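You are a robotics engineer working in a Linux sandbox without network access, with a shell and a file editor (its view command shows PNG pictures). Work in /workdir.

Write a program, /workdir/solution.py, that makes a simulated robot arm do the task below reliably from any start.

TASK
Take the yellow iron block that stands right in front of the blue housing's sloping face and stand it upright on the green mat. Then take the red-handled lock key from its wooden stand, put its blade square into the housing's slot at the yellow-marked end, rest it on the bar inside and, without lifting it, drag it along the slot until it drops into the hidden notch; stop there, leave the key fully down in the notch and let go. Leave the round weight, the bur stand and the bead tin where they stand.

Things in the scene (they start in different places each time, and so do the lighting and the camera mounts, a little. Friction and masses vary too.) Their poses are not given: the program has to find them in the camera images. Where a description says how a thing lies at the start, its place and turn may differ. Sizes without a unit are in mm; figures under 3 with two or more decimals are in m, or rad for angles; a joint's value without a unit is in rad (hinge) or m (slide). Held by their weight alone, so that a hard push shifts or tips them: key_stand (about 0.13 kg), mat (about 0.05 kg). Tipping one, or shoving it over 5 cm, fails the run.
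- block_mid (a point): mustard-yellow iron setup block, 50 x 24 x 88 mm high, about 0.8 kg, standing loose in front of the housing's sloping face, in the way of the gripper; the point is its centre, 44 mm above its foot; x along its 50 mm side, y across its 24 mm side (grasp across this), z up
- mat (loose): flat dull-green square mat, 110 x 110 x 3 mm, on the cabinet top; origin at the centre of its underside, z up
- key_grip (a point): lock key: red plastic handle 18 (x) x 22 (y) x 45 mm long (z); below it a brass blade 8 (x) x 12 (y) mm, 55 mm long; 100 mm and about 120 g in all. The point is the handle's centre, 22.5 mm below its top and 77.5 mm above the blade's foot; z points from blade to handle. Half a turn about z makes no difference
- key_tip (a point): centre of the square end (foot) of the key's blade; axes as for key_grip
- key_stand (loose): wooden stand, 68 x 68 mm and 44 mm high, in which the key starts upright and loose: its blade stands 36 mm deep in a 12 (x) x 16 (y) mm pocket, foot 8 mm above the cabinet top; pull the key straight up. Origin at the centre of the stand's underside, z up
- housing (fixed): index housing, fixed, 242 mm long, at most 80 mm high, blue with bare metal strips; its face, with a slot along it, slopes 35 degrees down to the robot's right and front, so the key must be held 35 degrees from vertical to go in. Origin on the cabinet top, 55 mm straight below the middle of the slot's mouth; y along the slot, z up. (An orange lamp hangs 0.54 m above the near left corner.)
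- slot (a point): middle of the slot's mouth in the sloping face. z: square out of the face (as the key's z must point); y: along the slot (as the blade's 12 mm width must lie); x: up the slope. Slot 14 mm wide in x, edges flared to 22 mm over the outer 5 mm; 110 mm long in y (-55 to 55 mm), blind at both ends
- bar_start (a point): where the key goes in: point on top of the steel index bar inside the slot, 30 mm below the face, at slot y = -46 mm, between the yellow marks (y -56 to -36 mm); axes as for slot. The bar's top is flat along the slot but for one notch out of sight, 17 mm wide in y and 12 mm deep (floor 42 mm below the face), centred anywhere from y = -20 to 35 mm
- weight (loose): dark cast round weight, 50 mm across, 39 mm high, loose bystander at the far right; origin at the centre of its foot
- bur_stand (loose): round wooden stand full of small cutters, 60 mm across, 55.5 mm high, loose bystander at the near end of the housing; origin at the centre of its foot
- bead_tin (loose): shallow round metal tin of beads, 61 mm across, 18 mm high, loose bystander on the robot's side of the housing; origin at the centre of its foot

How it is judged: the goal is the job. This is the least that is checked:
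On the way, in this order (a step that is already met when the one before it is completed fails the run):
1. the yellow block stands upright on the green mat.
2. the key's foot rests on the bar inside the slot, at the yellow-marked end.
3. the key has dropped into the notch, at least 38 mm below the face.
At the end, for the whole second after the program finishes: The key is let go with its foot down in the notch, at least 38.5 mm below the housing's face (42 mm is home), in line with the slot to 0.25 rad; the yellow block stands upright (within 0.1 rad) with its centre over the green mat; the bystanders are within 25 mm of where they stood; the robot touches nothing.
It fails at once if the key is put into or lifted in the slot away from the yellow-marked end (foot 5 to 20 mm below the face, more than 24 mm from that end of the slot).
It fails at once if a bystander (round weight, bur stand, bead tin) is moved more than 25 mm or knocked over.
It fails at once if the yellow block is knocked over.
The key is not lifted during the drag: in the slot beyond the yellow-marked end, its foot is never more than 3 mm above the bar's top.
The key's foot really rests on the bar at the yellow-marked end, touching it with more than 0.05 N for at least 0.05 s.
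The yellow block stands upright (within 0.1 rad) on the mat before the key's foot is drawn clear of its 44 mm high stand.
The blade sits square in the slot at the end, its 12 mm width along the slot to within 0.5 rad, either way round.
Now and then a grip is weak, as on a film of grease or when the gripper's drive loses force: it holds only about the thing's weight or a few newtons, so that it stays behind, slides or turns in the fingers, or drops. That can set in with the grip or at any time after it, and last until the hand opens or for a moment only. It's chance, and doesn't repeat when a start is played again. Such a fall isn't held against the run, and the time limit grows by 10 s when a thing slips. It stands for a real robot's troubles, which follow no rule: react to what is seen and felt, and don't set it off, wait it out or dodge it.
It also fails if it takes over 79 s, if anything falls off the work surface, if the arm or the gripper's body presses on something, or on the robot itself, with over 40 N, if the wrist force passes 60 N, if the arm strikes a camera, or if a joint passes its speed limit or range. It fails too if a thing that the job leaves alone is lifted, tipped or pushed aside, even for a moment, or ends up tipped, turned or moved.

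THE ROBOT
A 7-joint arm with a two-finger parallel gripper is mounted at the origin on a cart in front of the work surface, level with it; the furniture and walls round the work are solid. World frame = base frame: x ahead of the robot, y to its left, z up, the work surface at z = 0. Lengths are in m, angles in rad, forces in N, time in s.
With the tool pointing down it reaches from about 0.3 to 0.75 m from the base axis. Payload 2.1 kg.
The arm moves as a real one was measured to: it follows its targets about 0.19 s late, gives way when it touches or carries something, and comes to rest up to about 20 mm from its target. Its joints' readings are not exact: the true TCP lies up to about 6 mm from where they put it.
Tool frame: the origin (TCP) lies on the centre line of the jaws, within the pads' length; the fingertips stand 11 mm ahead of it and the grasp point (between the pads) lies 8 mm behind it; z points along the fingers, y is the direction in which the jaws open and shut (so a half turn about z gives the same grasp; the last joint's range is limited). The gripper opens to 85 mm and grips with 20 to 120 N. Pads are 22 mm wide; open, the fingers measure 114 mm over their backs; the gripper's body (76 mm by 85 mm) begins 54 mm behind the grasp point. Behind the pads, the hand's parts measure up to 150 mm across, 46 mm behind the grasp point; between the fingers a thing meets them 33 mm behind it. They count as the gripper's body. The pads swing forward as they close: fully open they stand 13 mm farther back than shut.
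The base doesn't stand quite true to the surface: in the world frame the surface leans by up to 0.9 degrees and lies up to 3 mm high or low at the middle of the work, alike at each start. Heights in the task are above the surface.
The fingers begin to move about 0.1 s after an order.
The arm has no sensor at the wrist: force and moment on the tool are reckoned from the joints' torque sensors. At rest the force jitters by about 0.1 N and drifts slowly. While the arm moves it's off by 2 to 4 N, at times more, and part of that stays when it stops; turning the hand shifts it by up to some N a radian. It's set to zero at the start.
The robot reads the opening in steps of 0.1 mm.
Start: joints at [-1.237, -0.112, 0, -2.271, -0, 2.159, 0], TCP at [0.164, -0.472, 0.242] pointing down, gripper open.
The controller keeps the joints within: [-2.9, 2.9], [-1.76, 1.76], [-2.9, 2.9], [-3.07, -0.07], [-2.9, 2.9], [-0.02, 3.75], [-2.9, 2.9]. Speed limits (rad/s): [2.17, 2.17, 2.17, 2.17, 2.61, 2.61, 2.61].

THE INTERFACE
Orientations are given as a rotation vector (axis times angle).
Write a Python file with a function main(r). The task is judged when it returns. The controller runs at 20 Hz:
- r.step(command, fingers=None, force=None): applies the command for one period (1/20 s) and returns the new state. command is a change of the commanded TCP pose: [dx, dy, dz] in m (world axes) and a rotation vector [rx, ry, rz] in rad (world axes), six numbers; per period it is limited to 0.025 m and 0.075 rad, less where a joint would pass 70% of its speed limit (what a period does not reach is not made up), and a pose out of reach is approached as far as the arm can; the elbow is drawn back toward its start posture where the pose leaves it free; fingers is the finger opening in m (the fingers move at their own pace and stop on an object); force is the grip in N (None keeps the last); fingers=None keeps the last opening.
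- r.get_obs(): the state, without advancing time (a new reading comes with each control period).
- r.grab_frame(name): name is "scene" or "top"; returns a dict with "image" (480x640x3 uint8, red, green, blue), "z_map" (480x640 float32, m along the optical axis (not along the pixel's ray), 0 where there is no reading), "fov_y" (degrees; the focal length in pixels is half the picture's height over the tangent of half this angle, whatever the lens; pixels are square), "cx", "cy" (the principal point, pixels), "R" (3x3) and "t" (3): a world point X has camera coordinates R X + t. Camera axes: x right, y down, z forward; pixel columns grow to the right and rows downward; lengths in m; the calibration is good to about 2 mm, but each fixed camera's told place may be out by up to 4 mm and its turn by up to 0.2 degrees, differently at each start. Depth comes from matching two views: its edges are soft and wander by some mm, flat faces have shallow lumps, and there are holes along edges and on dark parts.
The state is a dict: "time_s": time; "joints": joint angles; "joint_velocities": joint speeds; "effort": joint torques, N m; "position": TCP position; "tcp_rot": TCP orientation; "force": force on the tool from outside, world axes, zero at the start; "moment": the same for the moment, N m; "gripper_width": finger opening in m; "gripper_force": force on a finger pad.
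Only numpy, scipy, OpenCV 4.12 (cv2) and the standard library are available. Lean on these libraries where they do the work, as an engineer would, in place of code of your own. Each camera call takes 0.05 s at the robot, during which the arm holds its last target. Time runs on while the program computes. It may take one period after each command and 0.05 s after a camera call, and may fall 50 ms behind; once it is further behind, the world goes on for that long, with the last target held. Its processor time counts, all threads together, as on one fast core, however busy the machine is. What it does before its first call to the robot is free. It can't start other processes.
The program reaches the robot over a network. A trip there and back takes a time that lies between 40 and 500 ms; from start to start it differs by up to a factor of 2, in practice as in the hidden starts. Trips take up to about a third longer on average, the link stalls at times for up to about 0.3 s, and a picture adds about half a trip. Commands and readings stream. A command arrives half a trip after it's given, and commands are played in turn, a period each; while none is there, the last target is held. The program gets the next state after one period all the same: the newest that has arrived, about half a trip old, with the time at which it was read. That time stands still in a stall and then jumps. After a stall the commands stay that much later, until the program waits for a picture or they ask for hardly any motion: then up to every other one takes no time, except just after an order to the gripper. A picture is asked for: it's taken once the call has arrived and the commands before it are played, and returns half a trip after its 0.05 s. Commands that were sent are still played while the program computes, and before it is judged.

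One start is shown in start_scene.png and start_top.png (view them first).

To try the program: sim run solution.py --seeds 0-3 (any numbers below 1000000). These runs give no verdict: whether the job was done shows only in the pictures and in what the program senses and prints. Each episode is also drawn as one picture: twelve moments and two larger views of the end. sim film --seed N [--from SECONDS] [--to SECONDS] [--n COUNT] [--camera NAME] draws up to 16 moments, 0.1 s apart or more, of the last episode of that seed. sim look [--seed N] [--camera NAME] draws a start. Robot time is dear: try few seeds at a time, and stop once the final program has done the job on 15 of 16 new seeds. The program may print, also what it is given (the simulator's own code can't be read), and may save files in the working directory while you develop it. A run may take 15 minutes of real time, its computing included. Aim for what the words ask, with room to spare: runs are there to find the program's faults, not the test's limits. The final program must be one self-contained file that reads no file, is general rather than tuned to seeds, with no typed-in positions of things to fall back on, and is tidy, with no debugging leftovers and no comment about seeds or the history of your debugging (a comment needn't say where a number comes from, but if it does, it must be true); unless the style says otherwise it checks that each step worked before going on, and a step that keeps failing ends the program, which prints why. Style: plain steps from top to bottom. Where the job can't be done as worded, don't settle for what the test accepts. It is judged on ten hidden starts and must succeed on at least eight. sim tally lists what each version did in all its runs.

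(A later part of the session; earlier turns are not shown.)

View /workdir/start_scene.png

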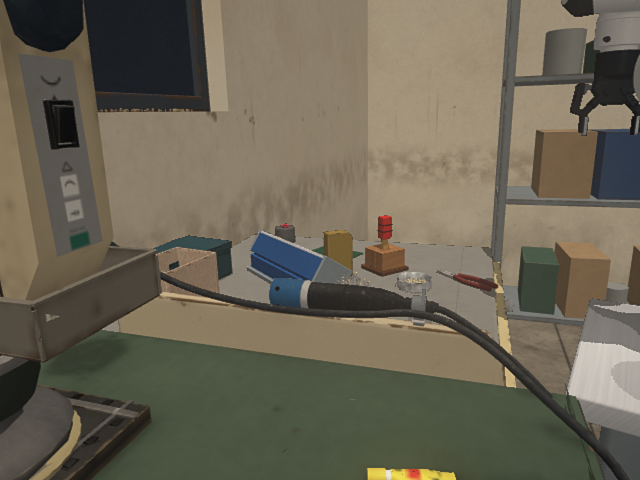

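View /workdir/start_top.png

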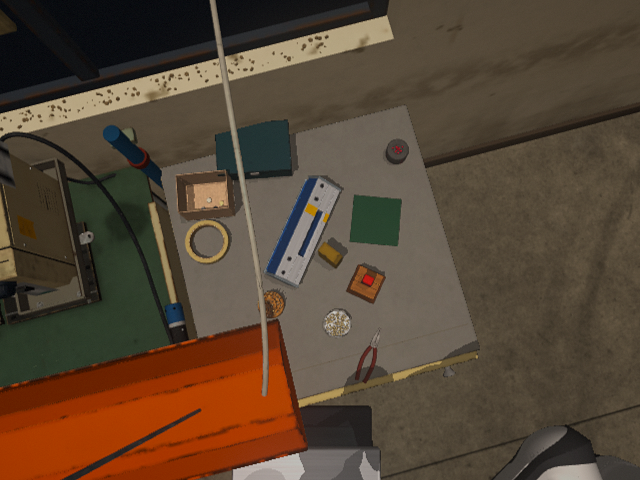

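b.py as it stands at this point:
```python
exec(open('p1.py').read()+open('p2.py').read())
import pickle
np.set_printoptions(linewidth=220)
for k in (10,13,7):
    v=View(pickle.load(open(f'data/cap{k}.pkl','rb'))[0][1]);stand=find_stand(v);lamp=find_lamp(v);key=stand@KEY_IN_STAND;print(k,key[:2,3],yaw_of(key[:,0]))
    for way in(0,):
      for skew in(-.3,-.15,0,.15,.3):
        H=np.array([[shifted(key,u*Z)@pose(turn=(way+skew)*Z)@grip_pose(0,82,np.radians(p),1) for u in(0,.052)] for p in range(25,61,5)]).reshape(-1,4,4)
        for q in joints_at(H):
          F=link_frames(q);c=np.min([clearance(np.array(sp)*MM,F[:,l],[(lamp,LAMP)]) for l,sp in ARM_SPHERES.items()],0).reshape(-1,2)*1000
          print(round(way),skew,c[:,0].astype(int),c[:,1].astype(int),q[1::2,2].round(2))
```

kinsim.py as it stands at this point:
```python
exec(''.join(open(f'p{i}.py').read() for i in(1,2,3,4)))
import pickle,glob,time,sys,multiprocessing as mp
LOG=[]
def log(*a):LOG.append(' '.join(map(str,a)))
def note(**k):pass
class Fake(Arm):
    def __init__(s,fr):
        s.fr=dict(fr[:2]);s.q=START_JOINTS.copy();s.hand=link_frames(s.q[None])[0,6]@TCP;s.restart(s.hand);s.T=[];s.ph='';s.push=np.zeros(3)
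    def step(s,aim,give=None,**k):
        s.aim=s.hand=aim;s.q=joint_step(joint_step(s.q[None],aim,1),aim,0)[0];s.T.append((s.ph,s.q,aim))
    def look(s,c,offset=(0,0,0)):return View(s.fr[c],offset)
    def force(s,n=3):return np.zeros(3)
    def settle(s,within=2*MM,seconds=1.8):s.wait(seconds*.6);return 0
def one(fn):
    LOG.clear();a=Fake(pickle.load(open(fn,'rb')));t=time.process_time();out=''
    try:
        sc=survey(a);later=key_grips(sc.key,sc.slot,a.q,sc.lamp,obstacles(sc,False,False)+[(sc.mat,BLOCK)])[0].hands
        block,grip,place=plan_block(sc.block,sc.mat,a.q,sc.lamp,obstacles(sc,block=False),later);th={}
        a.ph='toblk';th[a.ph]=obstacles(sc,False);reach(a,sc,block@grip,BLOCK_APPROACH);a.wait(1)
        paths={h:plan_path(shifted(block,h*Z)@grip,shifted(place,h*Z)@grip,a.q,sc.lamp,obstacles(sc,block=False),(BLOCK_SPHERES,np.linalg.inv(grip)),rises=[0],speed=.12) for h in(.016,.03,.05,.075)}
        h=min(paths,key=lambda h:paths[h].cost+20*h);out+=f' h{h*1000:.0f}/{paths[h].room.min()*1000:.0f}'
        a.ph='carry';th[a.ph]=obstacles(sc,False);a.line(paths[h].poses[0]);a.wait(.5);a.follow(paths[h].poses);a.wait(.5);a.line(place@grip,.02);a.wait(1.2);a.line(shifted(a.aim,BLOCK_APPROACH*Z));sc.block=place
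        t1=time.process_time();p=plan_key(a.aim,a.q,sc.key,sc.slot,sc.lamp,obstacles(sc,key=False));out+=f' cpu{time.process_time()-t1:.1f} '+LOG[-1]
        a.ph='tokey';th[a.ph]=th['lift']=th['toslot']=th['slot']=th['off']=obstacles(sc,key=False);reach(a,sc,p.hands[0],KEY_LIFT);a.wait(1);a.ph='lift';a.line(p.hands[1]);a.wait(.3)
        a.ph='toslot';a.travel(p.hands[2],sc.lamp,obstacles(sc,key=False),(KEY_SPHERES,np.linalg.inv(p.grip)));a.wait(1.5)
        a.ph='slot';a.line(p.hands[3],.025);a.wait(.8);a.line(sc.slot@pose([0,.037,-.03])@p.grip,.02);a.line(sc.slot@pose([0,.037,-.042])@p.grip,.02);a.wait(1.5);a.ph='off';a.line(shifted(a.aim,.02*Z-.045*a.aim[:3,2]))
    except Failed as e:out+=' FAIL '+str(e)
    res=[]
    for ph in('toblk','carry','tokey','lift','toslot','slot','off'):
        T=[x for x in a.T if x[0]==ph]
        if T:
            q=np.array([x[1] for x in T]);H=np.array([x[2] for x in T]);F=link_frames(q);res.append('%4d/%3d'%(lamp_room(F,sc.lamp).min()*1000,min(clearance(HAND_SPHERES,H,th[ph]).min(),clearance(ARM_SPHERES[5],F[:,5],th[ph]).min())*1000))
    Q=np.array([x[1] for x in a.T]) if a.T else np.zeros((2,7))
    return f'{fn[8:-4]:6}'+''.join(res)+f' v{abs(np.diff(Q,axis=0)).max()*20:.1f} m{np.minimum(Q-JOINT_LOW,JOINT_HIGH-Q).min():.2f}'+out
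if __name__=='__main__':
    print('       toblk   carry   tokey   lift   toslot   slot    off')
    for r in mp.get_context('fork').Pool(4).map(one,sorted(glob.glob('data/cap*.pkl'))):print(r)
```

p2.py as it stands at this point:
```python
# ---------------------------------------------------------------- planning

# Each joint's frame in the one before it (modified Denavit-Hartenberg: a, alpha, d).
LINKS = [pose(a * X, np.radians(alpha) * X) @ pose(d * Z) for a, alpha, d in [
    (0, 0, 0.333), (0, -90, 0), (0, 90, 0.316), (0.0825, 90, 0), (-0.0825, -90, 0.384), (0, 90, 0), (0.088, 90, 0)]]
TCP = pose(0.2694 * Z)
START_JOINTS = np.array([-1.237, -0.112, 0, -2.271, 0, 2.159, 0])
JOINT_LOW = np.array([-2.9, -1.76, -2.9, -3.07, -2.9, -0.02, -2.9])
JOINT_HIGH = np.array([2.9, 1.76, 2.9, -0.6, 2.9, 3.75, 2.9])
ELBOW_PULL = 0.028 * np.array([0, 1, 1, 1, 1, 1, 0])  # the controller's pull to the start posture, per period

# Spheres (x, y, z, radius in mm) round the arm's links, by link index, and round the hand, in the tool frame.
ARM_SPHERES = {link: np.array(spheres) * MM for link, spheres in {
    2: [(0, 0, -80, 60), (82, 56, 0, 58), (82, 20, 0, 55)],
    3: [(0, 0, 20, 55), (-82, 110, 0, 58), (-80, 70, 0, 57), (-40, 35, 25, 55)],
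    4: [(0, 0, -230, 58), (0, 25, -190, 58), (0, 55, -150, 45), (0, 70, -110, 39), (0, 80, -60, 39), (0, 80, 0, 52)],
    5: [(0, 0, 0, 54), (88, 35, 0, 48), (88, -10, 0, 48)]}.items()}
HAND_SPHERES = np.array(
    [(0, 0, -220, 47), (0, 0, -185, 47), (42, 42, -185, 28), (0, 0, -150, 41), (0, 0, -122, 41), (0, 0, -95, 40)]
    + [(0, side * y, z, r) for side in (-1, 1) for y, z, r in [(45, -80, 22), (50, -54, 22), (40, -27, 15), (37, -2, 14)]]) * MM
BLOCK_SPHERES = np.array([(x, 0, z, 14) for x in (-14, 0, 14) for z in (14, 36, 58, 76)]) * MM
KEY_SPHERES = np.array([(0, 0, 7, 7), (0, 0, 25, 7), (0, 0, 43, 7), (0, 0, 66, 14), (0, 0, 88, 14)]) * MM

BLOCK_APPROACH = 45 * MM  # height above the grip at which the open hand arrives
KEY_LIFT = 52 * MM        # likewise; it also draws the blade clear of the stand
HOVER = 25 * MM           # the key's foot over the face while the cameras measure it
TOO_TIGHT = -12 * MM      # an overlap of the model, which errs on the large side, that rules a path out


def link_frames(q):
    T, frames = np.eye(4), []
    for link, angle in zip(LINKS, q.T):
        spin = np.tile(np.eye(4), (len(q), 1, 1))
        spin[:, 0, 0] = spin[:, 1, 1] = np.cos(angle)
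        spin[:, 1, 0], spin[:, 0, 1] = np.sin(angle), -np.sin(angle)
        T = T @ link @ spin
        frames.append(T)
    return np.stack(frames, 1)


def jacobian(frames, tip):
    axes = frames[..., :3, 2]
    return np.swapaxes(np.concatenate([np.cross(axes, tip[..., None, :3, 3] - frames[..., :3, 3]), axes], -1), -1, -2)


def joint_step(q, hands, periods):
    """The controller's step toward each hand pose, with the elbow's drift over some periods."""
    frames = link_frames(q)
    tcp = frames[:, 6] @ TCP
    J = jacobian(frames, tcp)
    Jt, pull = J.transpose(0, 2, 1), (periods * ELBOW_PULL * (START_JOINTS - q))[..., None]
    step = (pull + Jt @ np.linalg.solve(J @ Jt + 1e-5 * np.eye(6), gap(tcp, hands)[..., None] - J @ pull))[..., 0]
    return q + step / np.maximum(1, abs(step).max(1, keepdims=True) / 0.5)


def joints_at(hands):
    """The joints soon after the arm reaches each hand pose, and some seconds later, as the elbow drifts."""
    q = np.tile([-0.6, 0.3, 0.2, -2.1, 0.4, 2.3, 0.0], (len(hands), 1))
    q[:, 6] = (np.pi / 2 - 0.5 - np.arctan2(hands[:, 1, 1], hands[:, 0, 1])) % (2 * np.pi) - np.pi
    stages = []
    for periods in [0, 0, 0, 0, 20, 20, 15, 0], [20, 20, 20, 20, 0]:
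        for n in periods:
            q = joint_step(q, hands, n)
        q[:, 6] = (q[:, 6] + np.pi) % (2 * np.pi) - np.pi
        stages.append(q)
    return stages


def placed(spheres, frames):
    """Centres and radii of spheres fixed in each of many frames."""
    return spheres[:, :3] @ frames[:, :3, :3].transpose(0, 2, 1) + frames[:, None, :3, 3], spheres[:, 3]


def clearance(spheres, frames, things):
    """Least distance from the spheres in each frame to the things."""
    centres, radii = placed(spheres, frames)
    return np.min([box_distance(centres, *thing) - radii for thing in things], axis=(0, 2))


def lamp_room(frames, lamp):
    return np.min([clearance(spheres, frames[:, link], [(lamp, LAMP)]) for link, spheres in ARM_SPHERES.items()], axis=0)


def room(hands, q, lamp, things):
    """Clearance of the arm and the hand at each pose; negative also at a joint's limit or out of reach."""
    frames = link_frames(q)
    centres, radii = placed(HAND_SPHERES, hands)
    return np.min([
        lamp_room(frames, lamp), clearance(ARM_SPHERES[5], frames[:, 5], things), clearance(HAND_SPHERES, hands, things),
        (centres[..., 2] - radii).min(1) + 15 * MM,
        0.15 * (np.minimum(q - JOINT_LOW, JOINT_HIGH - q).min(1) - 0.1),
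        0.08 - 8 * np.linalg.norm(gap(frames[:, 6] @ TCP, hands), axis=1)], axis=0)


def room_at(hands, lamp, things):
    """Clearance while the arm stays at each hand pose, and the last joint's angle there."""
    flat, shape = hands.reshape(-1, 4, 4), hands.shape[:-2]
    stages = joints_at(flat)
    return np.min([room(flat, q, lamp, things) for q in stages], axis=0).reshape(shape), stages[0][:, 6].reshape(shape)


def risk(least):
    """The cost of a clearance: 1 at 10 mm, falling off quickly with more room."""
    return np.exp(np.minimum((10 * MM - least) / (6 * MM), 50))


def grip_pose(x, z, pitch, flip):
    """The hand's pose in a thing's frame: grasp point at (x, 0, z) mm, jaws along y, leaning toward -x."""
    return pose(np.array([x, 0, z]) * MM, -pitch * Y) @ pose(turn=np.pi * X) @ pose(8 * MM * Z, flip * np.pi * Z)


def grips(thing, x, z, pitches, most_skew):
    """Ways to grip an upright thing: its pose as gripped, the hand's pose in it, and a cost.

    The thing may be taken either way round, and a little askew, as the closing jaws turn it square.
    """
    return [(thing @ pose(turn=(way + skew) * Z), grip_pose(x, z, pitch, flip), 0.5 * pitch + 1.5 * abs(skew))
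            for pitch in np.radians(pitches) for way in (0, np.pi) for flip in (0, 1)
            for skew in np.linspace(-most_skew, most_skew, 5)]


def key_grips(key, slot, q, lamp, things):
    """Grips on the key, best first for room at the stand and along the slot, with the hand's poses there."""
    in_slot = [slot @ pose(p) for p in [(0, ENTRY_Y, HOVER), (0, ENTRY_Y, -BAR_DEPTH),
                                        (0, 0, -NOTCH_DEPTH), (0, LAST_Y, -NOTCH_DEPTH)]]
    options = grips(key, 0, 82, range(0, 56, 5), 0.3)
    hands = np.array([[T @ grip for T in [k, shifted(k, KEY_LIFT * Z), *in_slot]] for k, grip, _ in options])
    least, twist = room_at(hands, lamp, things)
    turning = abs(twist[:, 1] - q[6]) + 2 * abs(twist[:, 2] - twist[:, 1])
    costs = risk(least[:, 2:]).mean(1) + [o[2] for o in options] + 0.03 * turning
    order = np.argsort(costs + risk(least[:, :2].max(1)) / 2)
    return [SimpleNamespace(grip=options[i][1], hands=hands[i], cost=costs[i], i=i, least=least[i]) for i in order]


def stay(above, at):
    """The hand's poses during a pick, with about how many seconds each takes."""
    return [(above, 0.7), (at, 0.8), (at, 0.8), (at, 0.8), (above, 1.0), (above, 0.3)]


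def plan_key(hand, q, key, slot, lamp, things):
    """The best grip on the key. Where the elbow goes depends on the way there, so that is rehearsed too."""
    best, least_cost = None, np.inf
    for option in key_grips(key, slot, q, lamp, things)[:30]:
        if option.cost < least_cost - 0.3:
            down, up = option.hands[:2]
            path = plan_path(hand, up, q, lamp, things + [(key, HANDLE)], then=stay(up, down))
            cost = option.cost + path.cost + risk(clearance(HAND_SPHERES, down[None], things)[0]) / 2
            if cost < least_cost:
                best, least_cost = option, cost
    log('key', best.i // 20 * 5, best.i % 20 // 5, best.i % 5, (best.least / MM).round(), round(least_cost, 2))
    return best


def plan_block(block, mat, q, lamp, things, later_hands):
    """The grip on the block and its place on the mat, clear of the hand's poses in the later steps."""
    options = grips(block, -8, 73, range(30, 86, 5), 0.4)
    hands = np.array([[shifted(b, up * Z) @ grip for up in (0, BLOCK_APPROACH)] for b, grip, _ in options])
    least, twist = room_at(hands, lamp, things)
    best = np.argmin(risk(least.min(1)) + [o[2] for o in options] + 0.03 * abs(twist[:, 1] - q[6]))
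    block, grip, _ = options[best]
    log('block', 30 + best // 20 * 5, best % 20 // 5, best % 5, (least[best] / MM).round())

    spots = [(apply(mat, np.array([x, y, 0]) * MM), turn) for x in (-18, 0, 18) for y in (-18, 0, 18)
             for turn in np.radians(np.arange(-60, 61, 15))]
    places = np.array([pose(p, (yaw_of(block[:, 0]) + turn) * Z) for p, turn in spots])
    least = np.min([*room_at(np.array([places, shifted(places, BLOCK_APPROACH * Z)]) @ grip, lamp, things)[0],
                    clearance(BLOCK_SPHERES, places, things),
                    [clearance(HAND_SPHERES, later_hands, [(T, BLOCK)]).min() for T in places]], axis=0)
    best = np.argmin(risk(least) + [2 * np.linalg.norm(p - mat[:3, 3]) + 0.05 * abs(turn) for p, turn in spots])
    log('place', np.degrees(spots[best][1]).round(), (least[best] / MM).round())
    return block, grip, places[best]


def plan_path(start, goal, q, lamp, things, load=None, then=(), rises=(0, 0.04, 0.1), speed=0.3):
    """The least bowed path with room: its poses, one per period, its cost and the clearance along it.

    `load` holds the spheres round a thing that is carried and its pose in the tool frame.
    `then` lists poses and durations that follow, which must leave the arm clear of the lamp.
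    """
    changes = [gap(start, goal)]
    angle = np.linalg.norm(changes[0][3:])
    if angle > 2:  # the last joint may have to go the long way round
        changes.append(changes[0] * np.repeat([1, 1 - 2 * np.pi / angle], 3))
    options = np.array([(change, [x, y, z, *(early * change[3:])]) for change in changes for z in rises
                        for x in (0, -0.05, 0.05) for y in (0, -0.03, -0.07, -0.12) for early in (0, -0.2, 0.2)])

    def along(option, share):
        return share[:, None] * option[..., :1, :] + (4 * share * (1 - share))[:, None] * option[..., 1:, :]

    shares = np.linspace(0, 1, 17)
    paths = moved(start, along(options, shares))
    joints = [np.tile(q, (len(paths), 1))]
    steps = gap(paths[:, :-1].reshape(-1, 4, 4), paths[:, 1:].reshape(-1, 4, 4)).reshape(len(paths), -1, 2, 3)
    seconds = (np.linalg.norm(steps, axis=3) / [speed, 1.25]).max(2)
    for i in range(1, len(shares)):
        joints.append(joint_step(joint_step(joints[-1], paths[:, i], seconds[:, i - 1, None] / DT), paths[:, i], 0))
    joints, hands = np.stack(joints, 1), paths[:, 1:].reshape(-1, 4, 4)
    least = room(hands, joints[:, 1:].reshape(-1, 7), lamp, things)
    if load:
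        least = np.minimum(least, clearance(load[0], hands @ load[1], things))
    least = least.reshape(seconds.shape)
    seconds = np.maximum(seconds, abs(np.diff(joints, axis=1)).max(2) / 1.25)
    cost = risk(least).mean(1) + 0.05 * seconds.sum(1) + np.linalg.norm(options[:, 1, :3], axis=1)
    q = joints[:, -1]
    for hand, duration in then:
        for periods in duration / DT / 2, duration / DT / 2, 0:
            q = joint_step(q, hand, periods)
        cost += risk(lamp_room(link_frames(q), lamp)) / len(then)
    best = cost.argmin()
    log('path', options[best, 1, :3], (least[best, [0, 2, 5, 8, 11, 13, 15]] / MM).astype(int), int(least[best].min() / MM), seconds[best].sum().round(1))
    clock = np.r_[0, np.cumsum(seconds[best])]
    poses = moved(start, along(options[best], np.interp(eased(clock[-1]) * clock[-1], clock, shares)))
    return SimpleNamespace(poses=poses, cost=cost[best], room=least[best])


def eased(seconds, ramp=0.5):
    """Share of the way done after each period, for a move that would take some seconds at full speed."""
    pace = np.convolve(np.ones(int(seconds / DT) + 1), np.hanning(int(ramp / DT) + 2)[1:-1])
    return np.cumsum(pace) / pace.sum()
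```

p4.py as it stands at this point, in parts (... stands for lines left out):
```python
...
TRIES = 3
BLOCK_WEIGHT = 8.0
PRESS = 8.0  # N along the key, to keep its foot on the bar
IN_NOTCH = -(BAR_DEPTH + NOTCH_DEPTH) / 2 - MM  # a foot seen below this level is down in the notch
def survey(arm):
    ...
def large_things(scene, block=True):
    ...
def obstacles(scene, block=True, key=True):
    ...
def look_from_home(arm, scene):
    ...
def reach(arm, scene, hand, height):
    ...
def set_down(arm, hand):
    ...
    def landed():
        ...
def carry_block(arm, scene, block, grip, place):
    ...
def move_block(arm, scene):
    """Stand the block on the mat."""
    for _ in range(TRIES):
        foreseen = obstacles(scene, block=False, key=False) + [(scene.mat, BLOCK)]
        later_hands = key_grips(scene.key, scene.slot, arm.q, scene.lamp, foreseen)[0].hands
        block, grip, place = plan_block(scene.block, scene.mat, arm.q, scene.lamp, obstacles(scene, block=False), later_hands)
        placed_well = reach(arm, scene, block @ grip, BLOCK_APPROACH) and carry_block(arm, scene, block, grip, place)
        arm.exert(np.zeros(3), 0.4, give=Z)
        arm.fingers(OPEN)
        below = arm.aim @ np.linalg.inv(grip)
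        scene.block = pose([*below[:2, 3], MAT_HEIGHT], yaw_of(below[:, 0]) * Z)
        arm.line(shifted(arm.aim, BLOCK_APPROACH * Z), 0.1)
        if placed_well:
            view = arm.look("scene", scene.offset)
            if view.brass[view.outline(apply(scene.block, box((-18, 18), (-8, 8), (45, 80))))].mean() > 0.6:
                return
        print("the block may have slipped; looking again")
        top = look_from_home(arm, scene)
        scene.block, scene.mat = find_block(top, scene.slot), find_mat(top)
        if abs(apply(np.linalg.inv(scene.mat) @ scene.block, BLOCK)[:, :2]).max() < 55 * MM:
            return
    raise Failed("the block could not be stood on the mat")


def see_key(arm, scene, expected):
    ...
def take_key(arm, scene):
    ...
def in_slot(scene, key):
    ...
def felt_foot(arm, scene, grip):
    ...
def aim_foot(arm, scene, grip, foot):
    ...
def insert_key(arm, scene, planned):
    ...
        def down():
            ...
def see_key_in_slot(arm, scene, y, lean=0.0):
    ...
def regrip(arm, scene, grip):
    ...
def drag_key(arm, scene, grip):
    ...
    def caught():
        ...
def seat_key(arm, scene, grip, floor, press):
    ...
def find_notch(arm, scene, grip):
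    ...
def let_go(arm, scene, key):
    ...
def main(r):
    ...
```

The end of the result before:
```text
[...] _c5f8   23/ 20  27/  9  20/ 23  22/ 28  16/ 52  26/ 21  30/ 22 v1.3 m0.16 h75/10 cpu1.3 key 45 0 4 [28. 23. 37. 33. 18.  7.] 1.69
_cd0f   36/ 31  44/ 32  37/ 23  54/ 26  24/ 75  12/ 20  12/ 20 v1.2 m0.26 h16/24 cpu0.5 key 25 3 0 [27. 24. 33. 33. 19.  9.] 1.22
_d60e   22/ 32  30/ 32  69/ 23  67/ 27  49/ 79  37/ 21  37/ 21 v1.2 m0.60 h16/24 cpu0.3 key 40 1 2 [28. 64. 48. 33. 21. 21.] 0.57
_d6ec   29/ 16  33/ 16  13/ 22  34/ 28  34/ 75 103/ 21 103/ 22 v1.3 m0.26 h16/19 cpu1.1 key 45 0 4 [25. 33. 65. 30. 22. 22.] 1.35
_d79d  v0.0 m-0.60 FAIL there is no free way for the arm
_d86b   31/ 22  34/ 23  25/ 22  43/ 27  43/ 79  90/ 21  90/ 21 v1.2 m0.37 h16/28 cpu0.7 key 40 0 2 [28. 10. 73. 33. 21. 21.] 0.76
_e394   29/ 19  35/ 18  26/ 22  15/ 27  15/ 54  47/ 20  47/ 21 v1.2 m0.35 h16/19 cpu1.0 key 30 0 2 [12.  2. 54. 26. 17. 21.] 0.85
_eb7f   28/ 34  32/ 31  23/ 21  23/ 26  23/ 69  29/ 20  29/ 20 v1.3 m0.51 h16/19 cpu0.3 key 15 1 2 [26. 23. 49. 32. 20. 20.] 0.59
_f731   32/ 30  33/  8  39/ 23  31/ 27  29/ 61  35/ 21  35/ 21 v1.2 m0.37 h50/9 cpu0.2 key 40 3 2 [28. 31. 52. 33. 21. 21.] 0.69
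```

```bash
cd /workdir; cat > b.py <<'E'
exec(open('kinsim.py').read().split("if __name__")[0]);ims=[]
for n in sys.argv[1:]:
    print(one(f'data/cap_{n}.pkl'));print('\n'.join('    '+l for l in LOG if l[:4]!='path' or l in LOG[:6]+LOG[-3:]))
    v=View(pickle.load(open(f'data/cap_{n}.pkl','rb'))[0][1]);sc=survey(Fake(pickle.load(open(f'data/cap_{n}.pkl','rb'))));im=v.rgb[...,::-1].copy();print('    lamp',sc.lamp[:2,3],yaw_of(sc.lamp[:,0]),'key',sc.key[:2,3],yaw_of(sc.key[:,0]),'block',sc.block[:2,3])
    for T,c in obstacles(sc):cv2.polylines(im,[cv2.convexHull(v.project(apply(T,c)).round().astype(np.int32))],True,(255,0,255))
    ims.append(cv2.resize(im[110:390,210:470],None,fx=2,fy=2))
cv2.imwrite('pics/all.png',np.vstack([np.hstack(ims[:3]),np.hstack(ims[3:])]))
E
python b.py 7e73 d79d a0b3 5ae4 64f3 2201
```

View /workdir/pics/all.png

```text
_7e73  v0.0 m-0.60 FAIL there is no free way for the arm
    offset [-3.8 -3.9  5.3]
    block 50 3 1 [14. 19.]
    place -60.0 33.0
    path [ 0.05 -0.12  0.  ] [ 79  79  56  19 -21   0  15] -21 2.3
    lamp [ 0.23916716 -0.02258697] 0.23978170348691932 key [ 0.67089474 -0.18657044] 0.11386318023968897 block [ 0.63558446 -0.09761412]
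_d79d  v0.0 m-0.60 FAIL there is no free way for the arm
    offset [3.4 1.3 3.8]
    block 50 3 0 [13. 25.]
    place -60.0 23.0
    path [ 0.05 -0.12  0.  ] [ 79  79  53  15 -20   8  19] -20 2.3
    lamp [ 0.24084369 -0.03082477] 0.24184685175422124 key [ 0.64975291 -0.22789943] -0.09034459574456322 block [ 0.63451558 -0.11324442]
_a0b3   20/ 23  30/ 23  13/ 23  13/ 27 v1.4 m0.24 h16/21 cpu2.2 key 35 1 1 [-4. 13. 27. 29. 17.  9.] 1.86 FAIL there is no free way for the arm
    offset [-5.2 -3.2 -0.5]
    block 65 0 4 [24. 21.]
    place -15.0 48.0
    path [0. 0. 0.] [78 77 79 71 30 24 19] 19 2.8
    path [0. 0. 0.] [20 31 34 45 60 71 73] 20 1.6
    path [0. 0. 0.] [19 30 39 47 62 77 75] 19 1.6
    path [-0.05 -0.12  0.04] [28 49 25 25 32 36 13] 13 2.4
    key 35 1 1 [-4. 13. 27. 29. 17.  9.] 1.86
    path [-0.05 -0.12  0.04] [28 49 25 25 32 36 13] 13 2.4
    path [-0.05 -0.07  0.  ] [-36 -44  24  33  36   8 -12] -44 3.5
    path [-0.05 -0.03  0.  ] [-40 -42  36  44  36  15   0] -48 3.5
    lamp [ 0.24119664 -0.02913837] 0.24959563519618627 key [ 0.46789042 -0.18790316] -0.7236833852322203 block [ 0.5237426  -0.02650641]
_5ae4   22/ 12  32/ 12  14/  7  -9/ 27  -9/ 46  49/ 18  49/ 21 v1.3 m0.21 h16/17 cpu1.0 key 40 0 2 [ -6. -10.  46.  19.  21.  16.] 1.1
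    offset [ 2.5  2.7 -3.1]
    block 55 1 4 [12. 23.]
    place -30.0 24.0
    path [0.   0.   0.04] [79 79 79 64 45 26 19] 19 2.0
    path [ 0.05 -0.03  0.  ] [17 28 45 63 79 79 76] 17 1.6
    path [0. 0. 0.] [16 20 29 46 63 66 69] 16 1.3
    path [ 0.05 -0.12  0.  ] [ 8 29 52 41 56 27 25] 8 2.7
    key 40 0 2 [ -6. -10.  46.  19.  21.  16.] 1.1
    path [ 0.05 -0.12  0.  ] [ 8 29 52 41 56 27 25] 8 2.7
    path [ 0.   -0.07  0.04] [14 41 41 38 41 40 25] 14 1.0
    lamp [ 0.2440128  -0.02253701] 0.24175510585466803 key [ 0.49677166 -0.13632129] 0.29699749502471623 block [ 0.5910014 -0.0703048]
_64f3   31/ 36  40/ 37  40/ 22  72/ 27  28/ 67  11/ 20  11/ 21 v1.3 m-0.03 h16/28 cpu0.6 key 30 3 0 [ -3. -20.  37.  33.  21.   7.] 3.57
    offset [ 0.3 -0.5  2.4]
    block 70 1 2 [37. 31.]
    place 0.0 46.0
    path [0. 0. 0.] [79 79 79 79 61 47 23] 23 2.0
    path [0. 0. 0.] [27 53 65 72 72 69 71] 27 1.8
    path [0. 0. 0.] [26 50 64 79 75 73 74] 26 1.8
    path [-0.05  0.    0.  ] [ 23  25  22  36  40  16 -11] -11 1.5
    key 30 3 0 [ -3. -20.  37.  33.  21.   7.] 3.57
    path [-0.05  0.    0.  ] [ 23  25  22  36  40  16 -11] -11 1.5
    path [-0.05 -0.07  0.04] [25 41 45 49 44 37 25] 25 1.4
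    lamp [ 0.24299942 -0.02874212] 0.24039105138908629 key [ 0.66482782 -0.16743291] -0.5860547061347143 block [ 0.57491637 -0.07583659]
_2201    7/  2   7/  2  30/ 21  39/ 27  52/ 78  50/ 20  50/ 21 v1.3 m0.36 h30/5 cpu0.4 key 30 0 2 [27. 18. 59. 33. 21. 21.] 0.68
    offset [ 3.   2.8 -2.2]
    block 40 1 0 [2. 9.]
    place 0.0 33.0
    path [0.05 0.   0.  ] [79 79 79 62 27 20 18] 18 1.9
    path [-0.05  0.    0.  ] [ 3 -4 25 44 53 57 55] -4 1.8
    path [-0.05  0.    0.  ] [14  5 25 49 53 56 55] 5 1.8
    path [0.   0.   0.04] [26 37 49 50 48 34 24] 24 2.0
    key 30 0 2 [27. 18. 59. 33. 21. 21.] 0.68
    path [0.   0.   0.04] [26 37 49 50 48 34 24] 24 2.0
    path [0.   0.   0.04] [25 41 56 66 63 45 24] 24 1.2
    lamp [ 0.24632554 -0.02551952] 0.2428722020634154 key [ 0.56586115 -0.21203997] -0.027798050642458293 block [ 0.58358914 -0.1183575 ]
```

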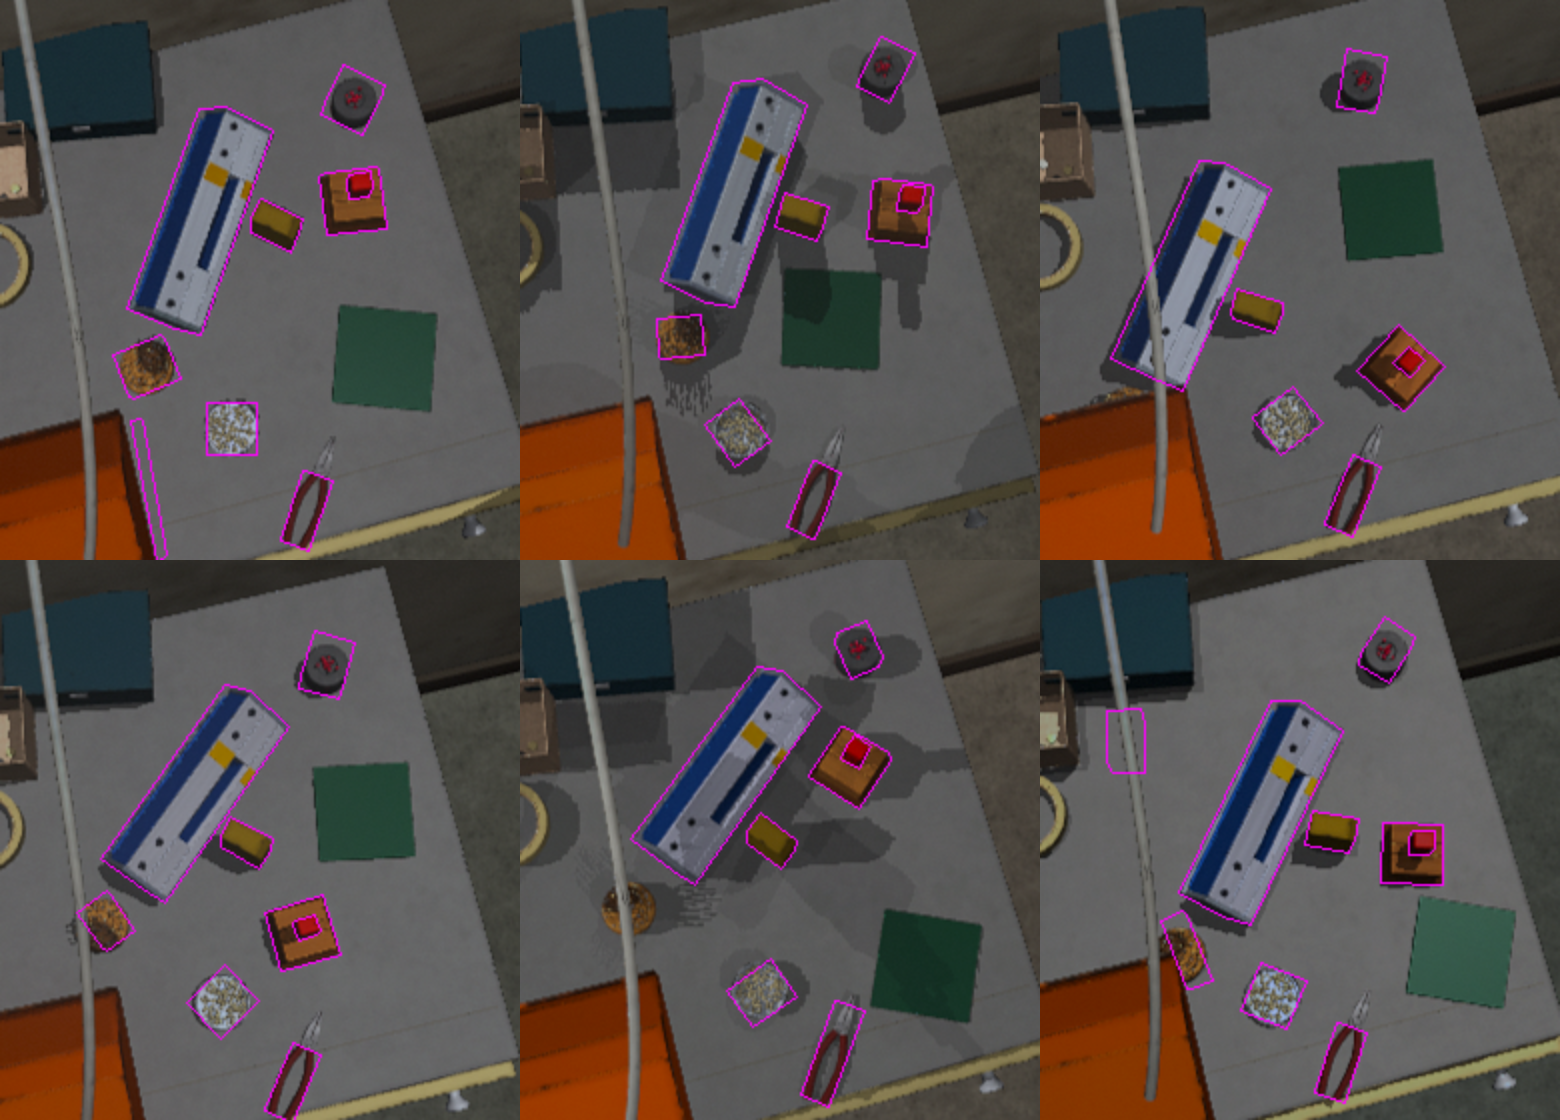

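```bash
cd /workdir; python - <<'E'
s=open('p2.py').read()
a=s.index("def stay(");b=s.index("    spots = [(apply(mat")
s=s[:a]+'''def stay(above, at):
    """The hand's poses during a pick, with about how many seconds each takes."""
    return [(above, 0.7), (at, 0.8), (at, 0.8), (at, 0.8), (above, 1.0), (above, 0.3)]


def best_rehearsed(options, rehearse):
    """The best of the leading grips. Where the elbow goes depends on the way there, so that is tried out too."""
    best, least_cost = None, np.inf
    for option in options[:24]:
        if option.cost < least_cost - 0.5:
            cost = option.cost + rehearse(option, least_cost - option.cost)
            if cost < least_cost:
                best, least_cost = option, cost
    log('grip', best.i // 20 * 5, best.i % 20 // 5, best.i % 5, (best.least / MM).round(), round(least_cost, 2))
    return best


def plan_key(hand, q, key, slot, lamp, things):
    """The grip on the key, with the hand's poses at the stand and along the slot."""

    def rehearse(option, worthwhile):
        down, up, hover = option.hands[:3]
        there = plan_path(hand, up, q, lamp, things + [(key, HANDLE)], then=stay(up, down))
        cost = there.cost + risk(clearance(HAND_SPHERES, down[None], things)[0]) / 2
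        if cost > worthwhile:
            return cost
        return cost + plan_path(up, hover, there.q, lamp, things, (KEY_SPHERES, np.linalg.inv(option.grip))).cost / 2

    return best_rehearsed(key_grips(key, slot, q, lamp, things), rehearse)


def plan_block(hand, q, block, mat, lamp, things, later_hands):
    """The block's pose as gripped, the grip, and a place on the mat clear of the hand's poses in later steps."""
    options = grips(block, -8, 73, range(30, 86, 5), 0.4)
    hands = np.array([[shifted(b, up * Z) @ grip for up in (0, BLOCK_APPROACH)] for b, grip, _ in options])
    least, _ = room_at(hands, lamp, things)
    costs = risk(least.min(1)) + [o[2] for o in options]

    def rehearse(option, _):
        down, up = option.hands
        return plan_path(hand, up, q, lamp, things + [(block, BLOCK)], then=stay(up, down)).cost

    best = best_rehearsed([SimpleNamespace(block=options[i][0], grip=options[i][1], hands=hands[i], cost=costs[i], i=i, least=least[i])
                           for i in np.argsort(costs)], rehearse)
    block, grip = best.block, best.grip

'''+s[b:]
s=s.replace('''    q = joints[:, -1]
    for hand, duration in then:
        for periods in duration / DT / 2, duration / DT / 2, 0:
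            q = joint_step(q, hand, periods)
        cost += risk(lamp_room(link_frames(q), lamp)) / len(then)
''','''    for slowness in 1.6, 0.8:
        q = joints[:, -1]
        for hand, duration in then:
            for periods in slowness * duration / DT * np.array([0.5, 0.5, 0]):
                q = joint_step(q, hand, periods)
            cost += risk(lamp_room(link_frames(q), lamp)) / (2 * len(then))
''').replace("room=least[best])","room=least[best], q=q[best])")
open('p2.py','w').write(s)
for f in('p4.py','kinsim.py'):
    s=open(f).read()
    s=s.replace("plan_block(scene.block, scene.mat, arm.q, scene.lamp, obstacles(scene, block=False), later_hands)","plan_block(arm.aim, arm.q, scene.block, scene.mat, scene.lamp,\n                                        obstacles(scene, block=False), later_hands)").replace("plan_block(sc.block,sc.mat,a.q,sc.lamp","plan_block(a.aim,a.q,sc.block,sc.mat,sc.lamp").replace("th={}","th={};out+=f' cpu{time.process_time()-t:.1f} '+LOG[-2]")
    open(f,'w').write(s)
E
OMP_NUM_THREADS=1 python kinsim.py > ks.txt; awk 'NR==1' ks.txt; python - <<'E'
import re
for l in open('/workdir/ks.txt').readlines()[1:]:
    v=[int(x) for p in re.findall(r'(-?\d+)/ *(-?\d+)',l[6:]) for x in p];c=[float(x) for x in re.findall(r'cpu([\d.]+)',l)]
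    if 'FAIL' in l or min(v)<12 or sum(c)>3.5:print(l,end='')
E
```

```text
       toblk   carry   tokey   lift   toslot   slot    off
1       17/ 26  14/  8  30/ 23  19/ 28  19/ 47  58/ 16  68/ 16 v1.2 m0.46 cpu0.6 grip 45 1 1 [17. 24.] 1.57 h30/9 cpu0.5 grip 50 3 1 [25. 16. 47. 30. 16. 17.] 1.17
10      31/ 33  42/ 33  24/ 23  45/ 27  45/ 62  52/ 11  52/ 11 v1.2 m0.25 cpu0.8 grip 40 1 2 [33. 32.] 0.76 h16/28 cpu0.7 grip 40 0 2 [  9. -13.  54.  32.  12.  13.] 1.08
12      19/ 17  22/ 17  11/ 24  12/ 28  12/ 53  19/ 15  19/ 22 v1.2 m0.48 cpu0.6 grip 50 1 1 [17. 15.] 1.64 h75/18 cpu0.6 grip 45 1 4 [18. 13. 36. 15. 22. 16.] 1.75
16      13/  5  12/  5  20/ 20  20/ 27  29/ 78  36/ 20  36/ 21 v1.3 m0.38 cpu0.8 grip 25 1 0 [ 5. 14.] 3.83 h16/19 cpu1.3 grip 30 0 2 [ 3. 10. 47. 33. 21. 21.] 0.9
2       24/  8  13/  8  -1/ 21  -3/ 28  -3/ 37  33/ 10  39/ 22 v1.3 m0.21 cpu0.7 grip 30 0 4 [8. 8.] 2.96 h50/11 cpu2.6 grip 45 3 2 [16. -4. 47. 10.  4. 22.] 6.97
7       27/ 30  38/ 31  16/ 24  11/ 27  11/ 66  29/ 21  29/ 21 v1.2 m0.76 cpu0.6 grip 45 1 2 [31. 26.] 0.85 h16/28 cpu0.4 grip 40 1 2 [19.  4. 47. 33. 21. 21.] 1.14
9       26/ 33  37/ 33  26/ 22  39/ 26  19/ 37   5/ 20   5/ 20 v1.3 m0.13 cpu0.6 grip 35 0 2 [32. 29.] 0.84 h16/18 cpu3.2 grip 25 3 2 [15.  5. 29. 32. 14.  1.] 2.24
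_2201   17/  2  15/  2  15/ 21  31/ 27  37/ 78  48/ 20  47/ 21 v1.3 m0.36 cpu0.7 grip 10 0 0 [2. 9.] 5.07 h30/5 cpu0.3 grip 30 0 2 [27. 18. 59. 33. 21. 21.] 0.9
_5af5   21/ 30  38/ 30  10/ 23  15/ 27  15/ 66  19/ 21  19/ 21 v1.3 m0.21 cpu0.6 grip 40 0 2 [31. 28.] 0.89 h16/31 cpu0.5 grip 40 0 2 [28. 14. 32. 32. 21. 14.] 1.2
_64f3   31/ 36  40/ 37  40/ 22  72/ 27  28/ 67  11/ 20  11/ 21 v1.3 m-0.03 cpu0.6 grip 40 1 2 [37. 31.] 0.76 h16/28 cpu0.8 grip 30 3 0 [ -3. -20.  37.  33.  21.   7.] 3.66
_7a56   23/ 20  45/ 20   5/ 23  27/ 27  27/ 49  21/ 16  21/ 21 v1.5 m0.38 cpu0.6 grip 35 0 4 [21. 34.] 1.5 h16/17 cpu2.9 grip 30 0 3 [25. 12. 29. 16. 20. 13.] 1.91
_7e73   51/ 11  70/ 11  24/ 24  28/ 26  20/ 69  11/ 20  11/ 20 v1.0 m0.29 cpu1.5 grip 50 1 0 [12. 16.] 2.16 h16/20 cpu1.1 grip 20 3 2 [26. 28. 29. 30. 18.  8.] 1.29
_9457   22/ 16  31/ 16 -54/ 23 -54/ 27 -31/ 29  23/ -9  23/  5 v1.4 m0.35 cpu0.7 grip 40 0 2 [16. 18.] 1.3 h16/24 cpu2.7 grip 40 1 3 [22. 19. 29. -4.  4.  6.] 6.66
_a01e   26/ 31  43/ 31  12/ 22  15/ 28  16/ 36  70/ 10  89/ 13 v1.3 m0.17 cpu0.8 grip 30 0 2 [32. 35.] 0.75 h16/19 cpu1.8 grip 50 0 4 [14. 16. 36. 11. 22. 10.] 1.91
_a0b3   20/ 23  30/ 23  22/ 23  12/ 28  12/ 58  49/ 21  50/ 22 v1.3 m0.13 cpu0.7 grip 35 0 4 [24. 21.] 1.57 h16/21 cpu3.2 grip 45 2 0 [ 8.  9. 37. 29. 14.  3.] 2.26
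_a2e5   30/ 30  45/ 30  24/ 21  31/ 26   7/ 78  26/ 20  26/ 20 v1.3 m0.26 cpu0.6 grip 30 0 2 [31. 37.] 0.72 h16/24 cpu0.7 grip 25 3 2 [27. 31. 39. 33. 21. 21.] 1.02
_b5b7   26/ 31  42/ 32  39/ 22  51/ 26  14/ 78  10/ 20  10/ 20 v1.3 m0.15 cpu0.8 grip 30 0 2 [32. 37.] 0.74 h16/20 cpu1.2 grip 20 2 0 [ 7.  9. 28. 26. 14.  8.] 1.5
_c5f8   23/ 20  27/  9  20/ 23  22/ 28  16/ 52  26/ 21  30/ 22 v1.3 m0.16 cpu0.6 grip 55 1 0 [20. 21.] 1.69 h75/10 cpu1.2 grip 45 0 4 [28. 23. 37. 33. 18.  7.] 1.79
_d6ec   27/ 16  32/ 16  25/ 22  25/ 26  21/ 77   4/ 20   4/ 20 v1.2 m0.07 cpu0.8 grip 30 0 1 [16. 24.] 1.43 h16/19 cpu2.5 grip 15 2 0 [-6. -5. 24. 25. 12. -0.] 2.85
_d79d   26/  8  28/  8  15/ 14  28/ 26  28/ 78  19/ 20  19/ 20 v1.3 m0.28 cpu1.0 grip 20 0 2 [ 8. 17.] 2.05 h16/16 cpu0.4 grip 20 3 2 [26. 28. 37. 32. 20. 15.] 1.13
_e394   28/ 19  35/ 18  27/ 19  28/ 26   9/ 33  30/ 20  30/ 20 v1.3 m0.33 cpu0.7 grip 20 0 2 [19. 28.] 0.85 h16/19 cpu1.6 grip 25 3 1 [27. 29. 49. 31. 21. 21.] 1.19
_f731   32/ 30  33/  8  39/ 23  31/ 27  29/ 61  35/ 21  35/ 21 v1.2 m0.37 cpu0.5 grip 45 1 2 [31. 29.] 0.82 h50/9 cpu0.3 grip 40 3 2 [28. 31. 52. 33. 21. 21.] 0.75
```

```bash
cd /workdir; python - <<'E'
s=open('p2.py').read()
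a=s.index("    least = np.min([*room_at");b=s.index("    log('place'")
s=s[:a]+'''    least = np.min([*room_at(np.array([places, shifted(places, BLOCK_APPROACH * Z)]) @ grip, lamp, things)[0],
                    clearance(BLOCK_SPHERES, places, things)], axis=0)
    later = np.array([clearance(HAND_SPHERES, later_hands, [(T, BLOCK)]) for T in places])
    effort = [2 * np.linalg.norm(p - mat[:3, 3]) + 0.05 * abs(turn) for p, turn in spots]
    best = np.argmin(risk(least) + 2 * risk(np.maximum(later, 0)).mean(1) + effort)
'''+s[b:]
s=s.replace("for x in (-18, 0, 18) for y in (-18, 0, 18)","for x in (-20, 0, 20) for y in (-20, 0, 20)")
open('p2.py','w').write(s)
s=open('p4.py').read()
s=s.replace("later_hands = key_grips(scene.key, scene.slot, arm.q, scene.lamp, foreseen)[0].hands","later_hands = np.vstack([g.hands for g in key_grips(scene.key, scene.slot, arm.q, scene.lamp, foreseen)[:8]])")
open('p4.py','w').write(s)
s=open('kinsim.py').read()
s=s.replace("later=key_grips(sc.key,sc.slot,a.q,sc.lamp,obstacles(sc,False,False)+[(sc.mat,BLOCK)])[0].hands","later=np.vstack([g.hands for g in key_grips(sc.key,sc.slot,a.q,sc.lamp,obstacles(sc,False,False)+[(sc.mat,BLOCK)])[:8]])").replace("    res=[]\n","    res=[];one.a=a\n")
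open('kinsim.py','w').write(s)
E
cat > ks.sh <<'F'
OMP_NUM_THREADS=1 python kinsim.py > ks.txt; awk 'NR==1' ks.txt; python - <<'E'
import re
for l in open('/workdir/ks.txt').readlines()[1:]:
    v=[int(x) for p in re.findall(r'(-?\d+)/ *(-?\d+)',l[6:]) for x in p];c=[float(x) for x in re.findall(r'cpu([\d.]+)',l)]
    if 'FAIL' in l or min(v)<10 or sum(c)>4.5:print(l,end='')
E
F
bash ks.sh; cat > b.py <<'E'
exec(open('kinsim.py').read().split("if __name__")[0]);print(one(f'data/cap_{sys.argv[1]}.pkl'));print('\n'.join(LOG[-5:]))
for x in [x for x in one.a.T if x[0]=='tokey'][::4]:print(x[1].round(2))
E
python b.py 9457
```

```text
       toblk   carry   tokey   lift   toslot   slot    off
1       17/ 26  14/  8  30/ 23  19/ 28  19/ 47  58/ 16  68/ 16 v1.2 m0.46 cpu0.6 grip 45 1 1 [17. 24.] 1.57 h30/9 cpu0.5 grip 50 3 1 [25. 16. 47. 30. 16. 17.] 1.17
10      31/ 33  42/ 33  17/ 23  14/ 26 v1.3 m0.14 cpu0.8 grip 40 1 2 [33. 32.] 0.76 h16/29 cpu3.6 grip 25 3 2 [17.  6. 15. 13.  3. -1.] 6.56 FAIL there is no free way for the arm
16      13/  5  12/  5  21/ 19  21/ 27  30/ 78  36/ 20  36/ 21 v1.3 m0.38 cpu0.8 grip 25 1 0 [ 5. 14.] 3.83 h16/18 cpu0.7 grip 30 0 2 [ 3. 10. 47. 33. 21. 21.] 0.92
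2       24/  8  13/  8  -2/ 21  -3/ 28  -3/ 31  33/  6  39/ 18 v1.3 m0.24 cpu0.8 grip 30 0 4 [8. 8.] 2.96 h50/10 cpu2.5 grip 45 3 2 [16. -4. 46.  8.  1. 20.] 7.42
9       26/ 33  37/ 33  12/ 14  39/ 26  19/ 35   5/ 20   5/ 20 v1.3 m0.13 cpu0.6 grip 35 0 2 [32. 29.] 0.84 h16/18 cpu3.4 grip 25 3 2 [15.  5. 29. 32. 14.  1.] 2.5
_2201   17/  2  15/  2  15/ 21  31/ 27  37/ 78  48/ 20  47/ 21 v1.3 m0.36 cpu0.8 grip 10 0 0 [2. 9.] 5.07 h30/5 cpu0.4 grip 30 0 2 [27. 18. 59. 33. 21. 21.] 0.9
_7a56   23/ 20  45/ 20   5/ 23  27/ 27  27/ 49  21/ 17  21/ 21 v1.5 m0.38 cpu0.6 grip 35 0 4 [21. 34.] 1.5 h16/17 cpu2.7 grip 30 0 3 [25. 12. 29. 17. 20. 13.] 1.88
_9457   22/ 16  31/ 16 -54/  8 -54/ 27 -32/ 28  23/ -7  23/  8 v1.5 m0.29 cpu0.7 grip 40 0 2 [16. 18.] 1.3 h16/25 cpu2.3 grip 40 1 3 [22. 19. 29. -3.  5.  9.] 4.95
_a2e5   30/ 30  45/ 30  22/ 21  31/ 26   7/ 78  26/ 20  26/ 20 v1.3 m0.26 cpu0.7 grip 30 0 2 [31. 37.] 0.72 h16/23 cpu0.8 grip 25 3 2 [27. 31. 39. 33. 21. 21.] 1.03
_d6ec   27/ 16  32/ 16  25/ 22  25/ 26  21/ 77   4/ 20   4/ 20 v1.2 m0.07 cpu0.7 grip 30 0 1 [16. 24.] 1.43 h16/19 cpu2.6 grip 15 2 0 [-6. -5. 24. 25. 12. -0.] 2.85
_d79d   26/  8  28/  8  15/ 14  28/ 26  28/ 78  19/ 20  19/ 20 v1.3 m0.28 cpu1.0 grip 20 0 2 [ 8. 17.] 2.05 h16/16 cpu0.4 grip 20 3 2 [26. 28. 37. 32. 20. 15.] 1.13
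_e394   28/ 19  35/ 17  29/ 19  28/ 26   9/ 42  30/ 20  30/ 20 v1.3 m0.33 cpu0.7 grip 20 0 2 [19. 28.] 0.85 h16/18 cpu1.6 grip 25 3 1 [27. 29. 49. 31. 21. 21.] 1.19
_f731   32/ 30  33/  8  39/ 23  31/ 27  29/ 61  35/ 21  35/ 21 v1.2 m0.37 cpu0.5 grip 45 1 2 [31. 29.] 0.82 h50/9 cpu0.3 grip 40 3 2 [28. 31. 52. 33. 21. 21.] 0.75
_9457   22/ 16  31/ 16 -54/  8 -54/ 27 -32/ 28  23/ -7  23/  8 v1.5 m0.29 cpu0.7 grip 40 0 2 [16. 18.] 1.3 h16/25 cpu2.5 grip 40 1 3 [22. 19. 29. -3.  5.  9.] 4.95
grip 40 1 3 [22. 19. 29. -3.  5.  9.] 4.95
path [ 0.   -0.03  0.04] [26 20 16 37 22 28  1] 1 3.8
path [-0.05 -0.12  0.1 ] [-13  10   6   6   6   1  -3] -13 1.7
path [-0.05 -0.12  0.1 ] [-11   9   6  15  21  18  14] -11 1.7
path [0. 0. 0.] [37 36 33 30 28 26 24] 24 0.2
[-1.16  0.58  0.44 -2.06  1.06  1.94 -2.52]
[-1.16  0.58  0.44 -2.07  1.08  1.93 -2.47]
[-1.18  0.59  0.44 -2.09  1.17  1.92 -2.33]
[-1.2   0.58  0.45 -2.14  1.28  1.92 -2.18]
[-1.21  0.56  0.46 -2.19  1.41  1.94 -2.02]
[-1.22  0.52  0.48 -2.25  1.55  1.97 -1.87]
[-1.22  0.48  0.51 -2.32  1.69  2.01 -1.7 ]
[-1.21  0.42  0.54 -2.37  1.85  2.07 -1.53]
[-1.18  0.35  0.57 -2.41  2.    2.15 -1.35]
[-1.14  0.29  0.59 -2.42  2.14  2.26 -1.14]
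[-1.08  0.25  0.61 -2.41  2.26  2.4  -0.92]
[-1.01  0.22  0.62 -2.37  2.33  2.56 -0.68]
[-0.94  0.23  0.62 -2.3   2.35  2.73 -0.43]
[-0.88  0.25  0.61 -2.22  2.31  2.87 -0.18]
[-0.83  0.29  0.62 -2.17  2.21  2.98  0.09]
[-0.8   0.32  0.63 -2.13  2.06  3.05  0.37]
[-0.78  0.35  0.64 -2.12  1.88  3.1   0.66]
[-0.74  0.36  0.63 -2.13  1.72  3.11  0.89]
[-0.69  0.36  0.59 -2.13  1.6   3.11  1.07]
[-0.64  0.37  0.55 -2.13  1.52  3.1   1.2 ]
[-0.58  0.39  0.5  -2.12  1.43  3.1   1.35]
[-0.55  0.4   0.48 -2.11  1.4   3.1   1.41]
[-0.54  0.4   0.47 -2.11  1.4   3.1   1.41]
[-0.53  0.39  0.46 -2.11  1.4   3.09  1.41]
[-0.52  0.39  0.45 -2.11  1.41  3.09  1.41]
[-0.52  0.4   0.45 -2.1   1.44  3.09  1.38]
[-0.53  0.45  0.45 -2.07  1.54  3.11  1.26]
[-0.51  0.48  0.44 -2.04  1.66  3.11  1.13]
[-0.47  0.51  0.39 -2.01  1.75  3.09  1.04]
[-0.43  0.51  0.34 -2.01  1.77  3.08  1.04]
[-0.39  0.5   0.3  -2.01  1.77  3.06  1.05]
[-0.36  0.5   0.27 -2.01  1.77  3.05  1.06]
[-0.33  0.49  0.24 -2.02  1.77  3.04  1.07]
[-0.31  0.49  0.21 -2.02  1.78  3.03  1.07]
[-0.28  0.49  0.18 -2.02  1.78  3.02  1.08]
[-0.26  0.49  0.16 -2.02  1.78  3.01  1.08]
[-0.24  0.48  0.14 -2.02  1.78  3.    1.09]
[-0.23  0.48  0.12 -2.02  1.78  2.99  1.09]
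[-0.21  0.48  0.1  -2.02  1.78  2.99  1.09]
[-0.2   0.48  0.09 -2.03  1.79  2.98  1.1 ]
```

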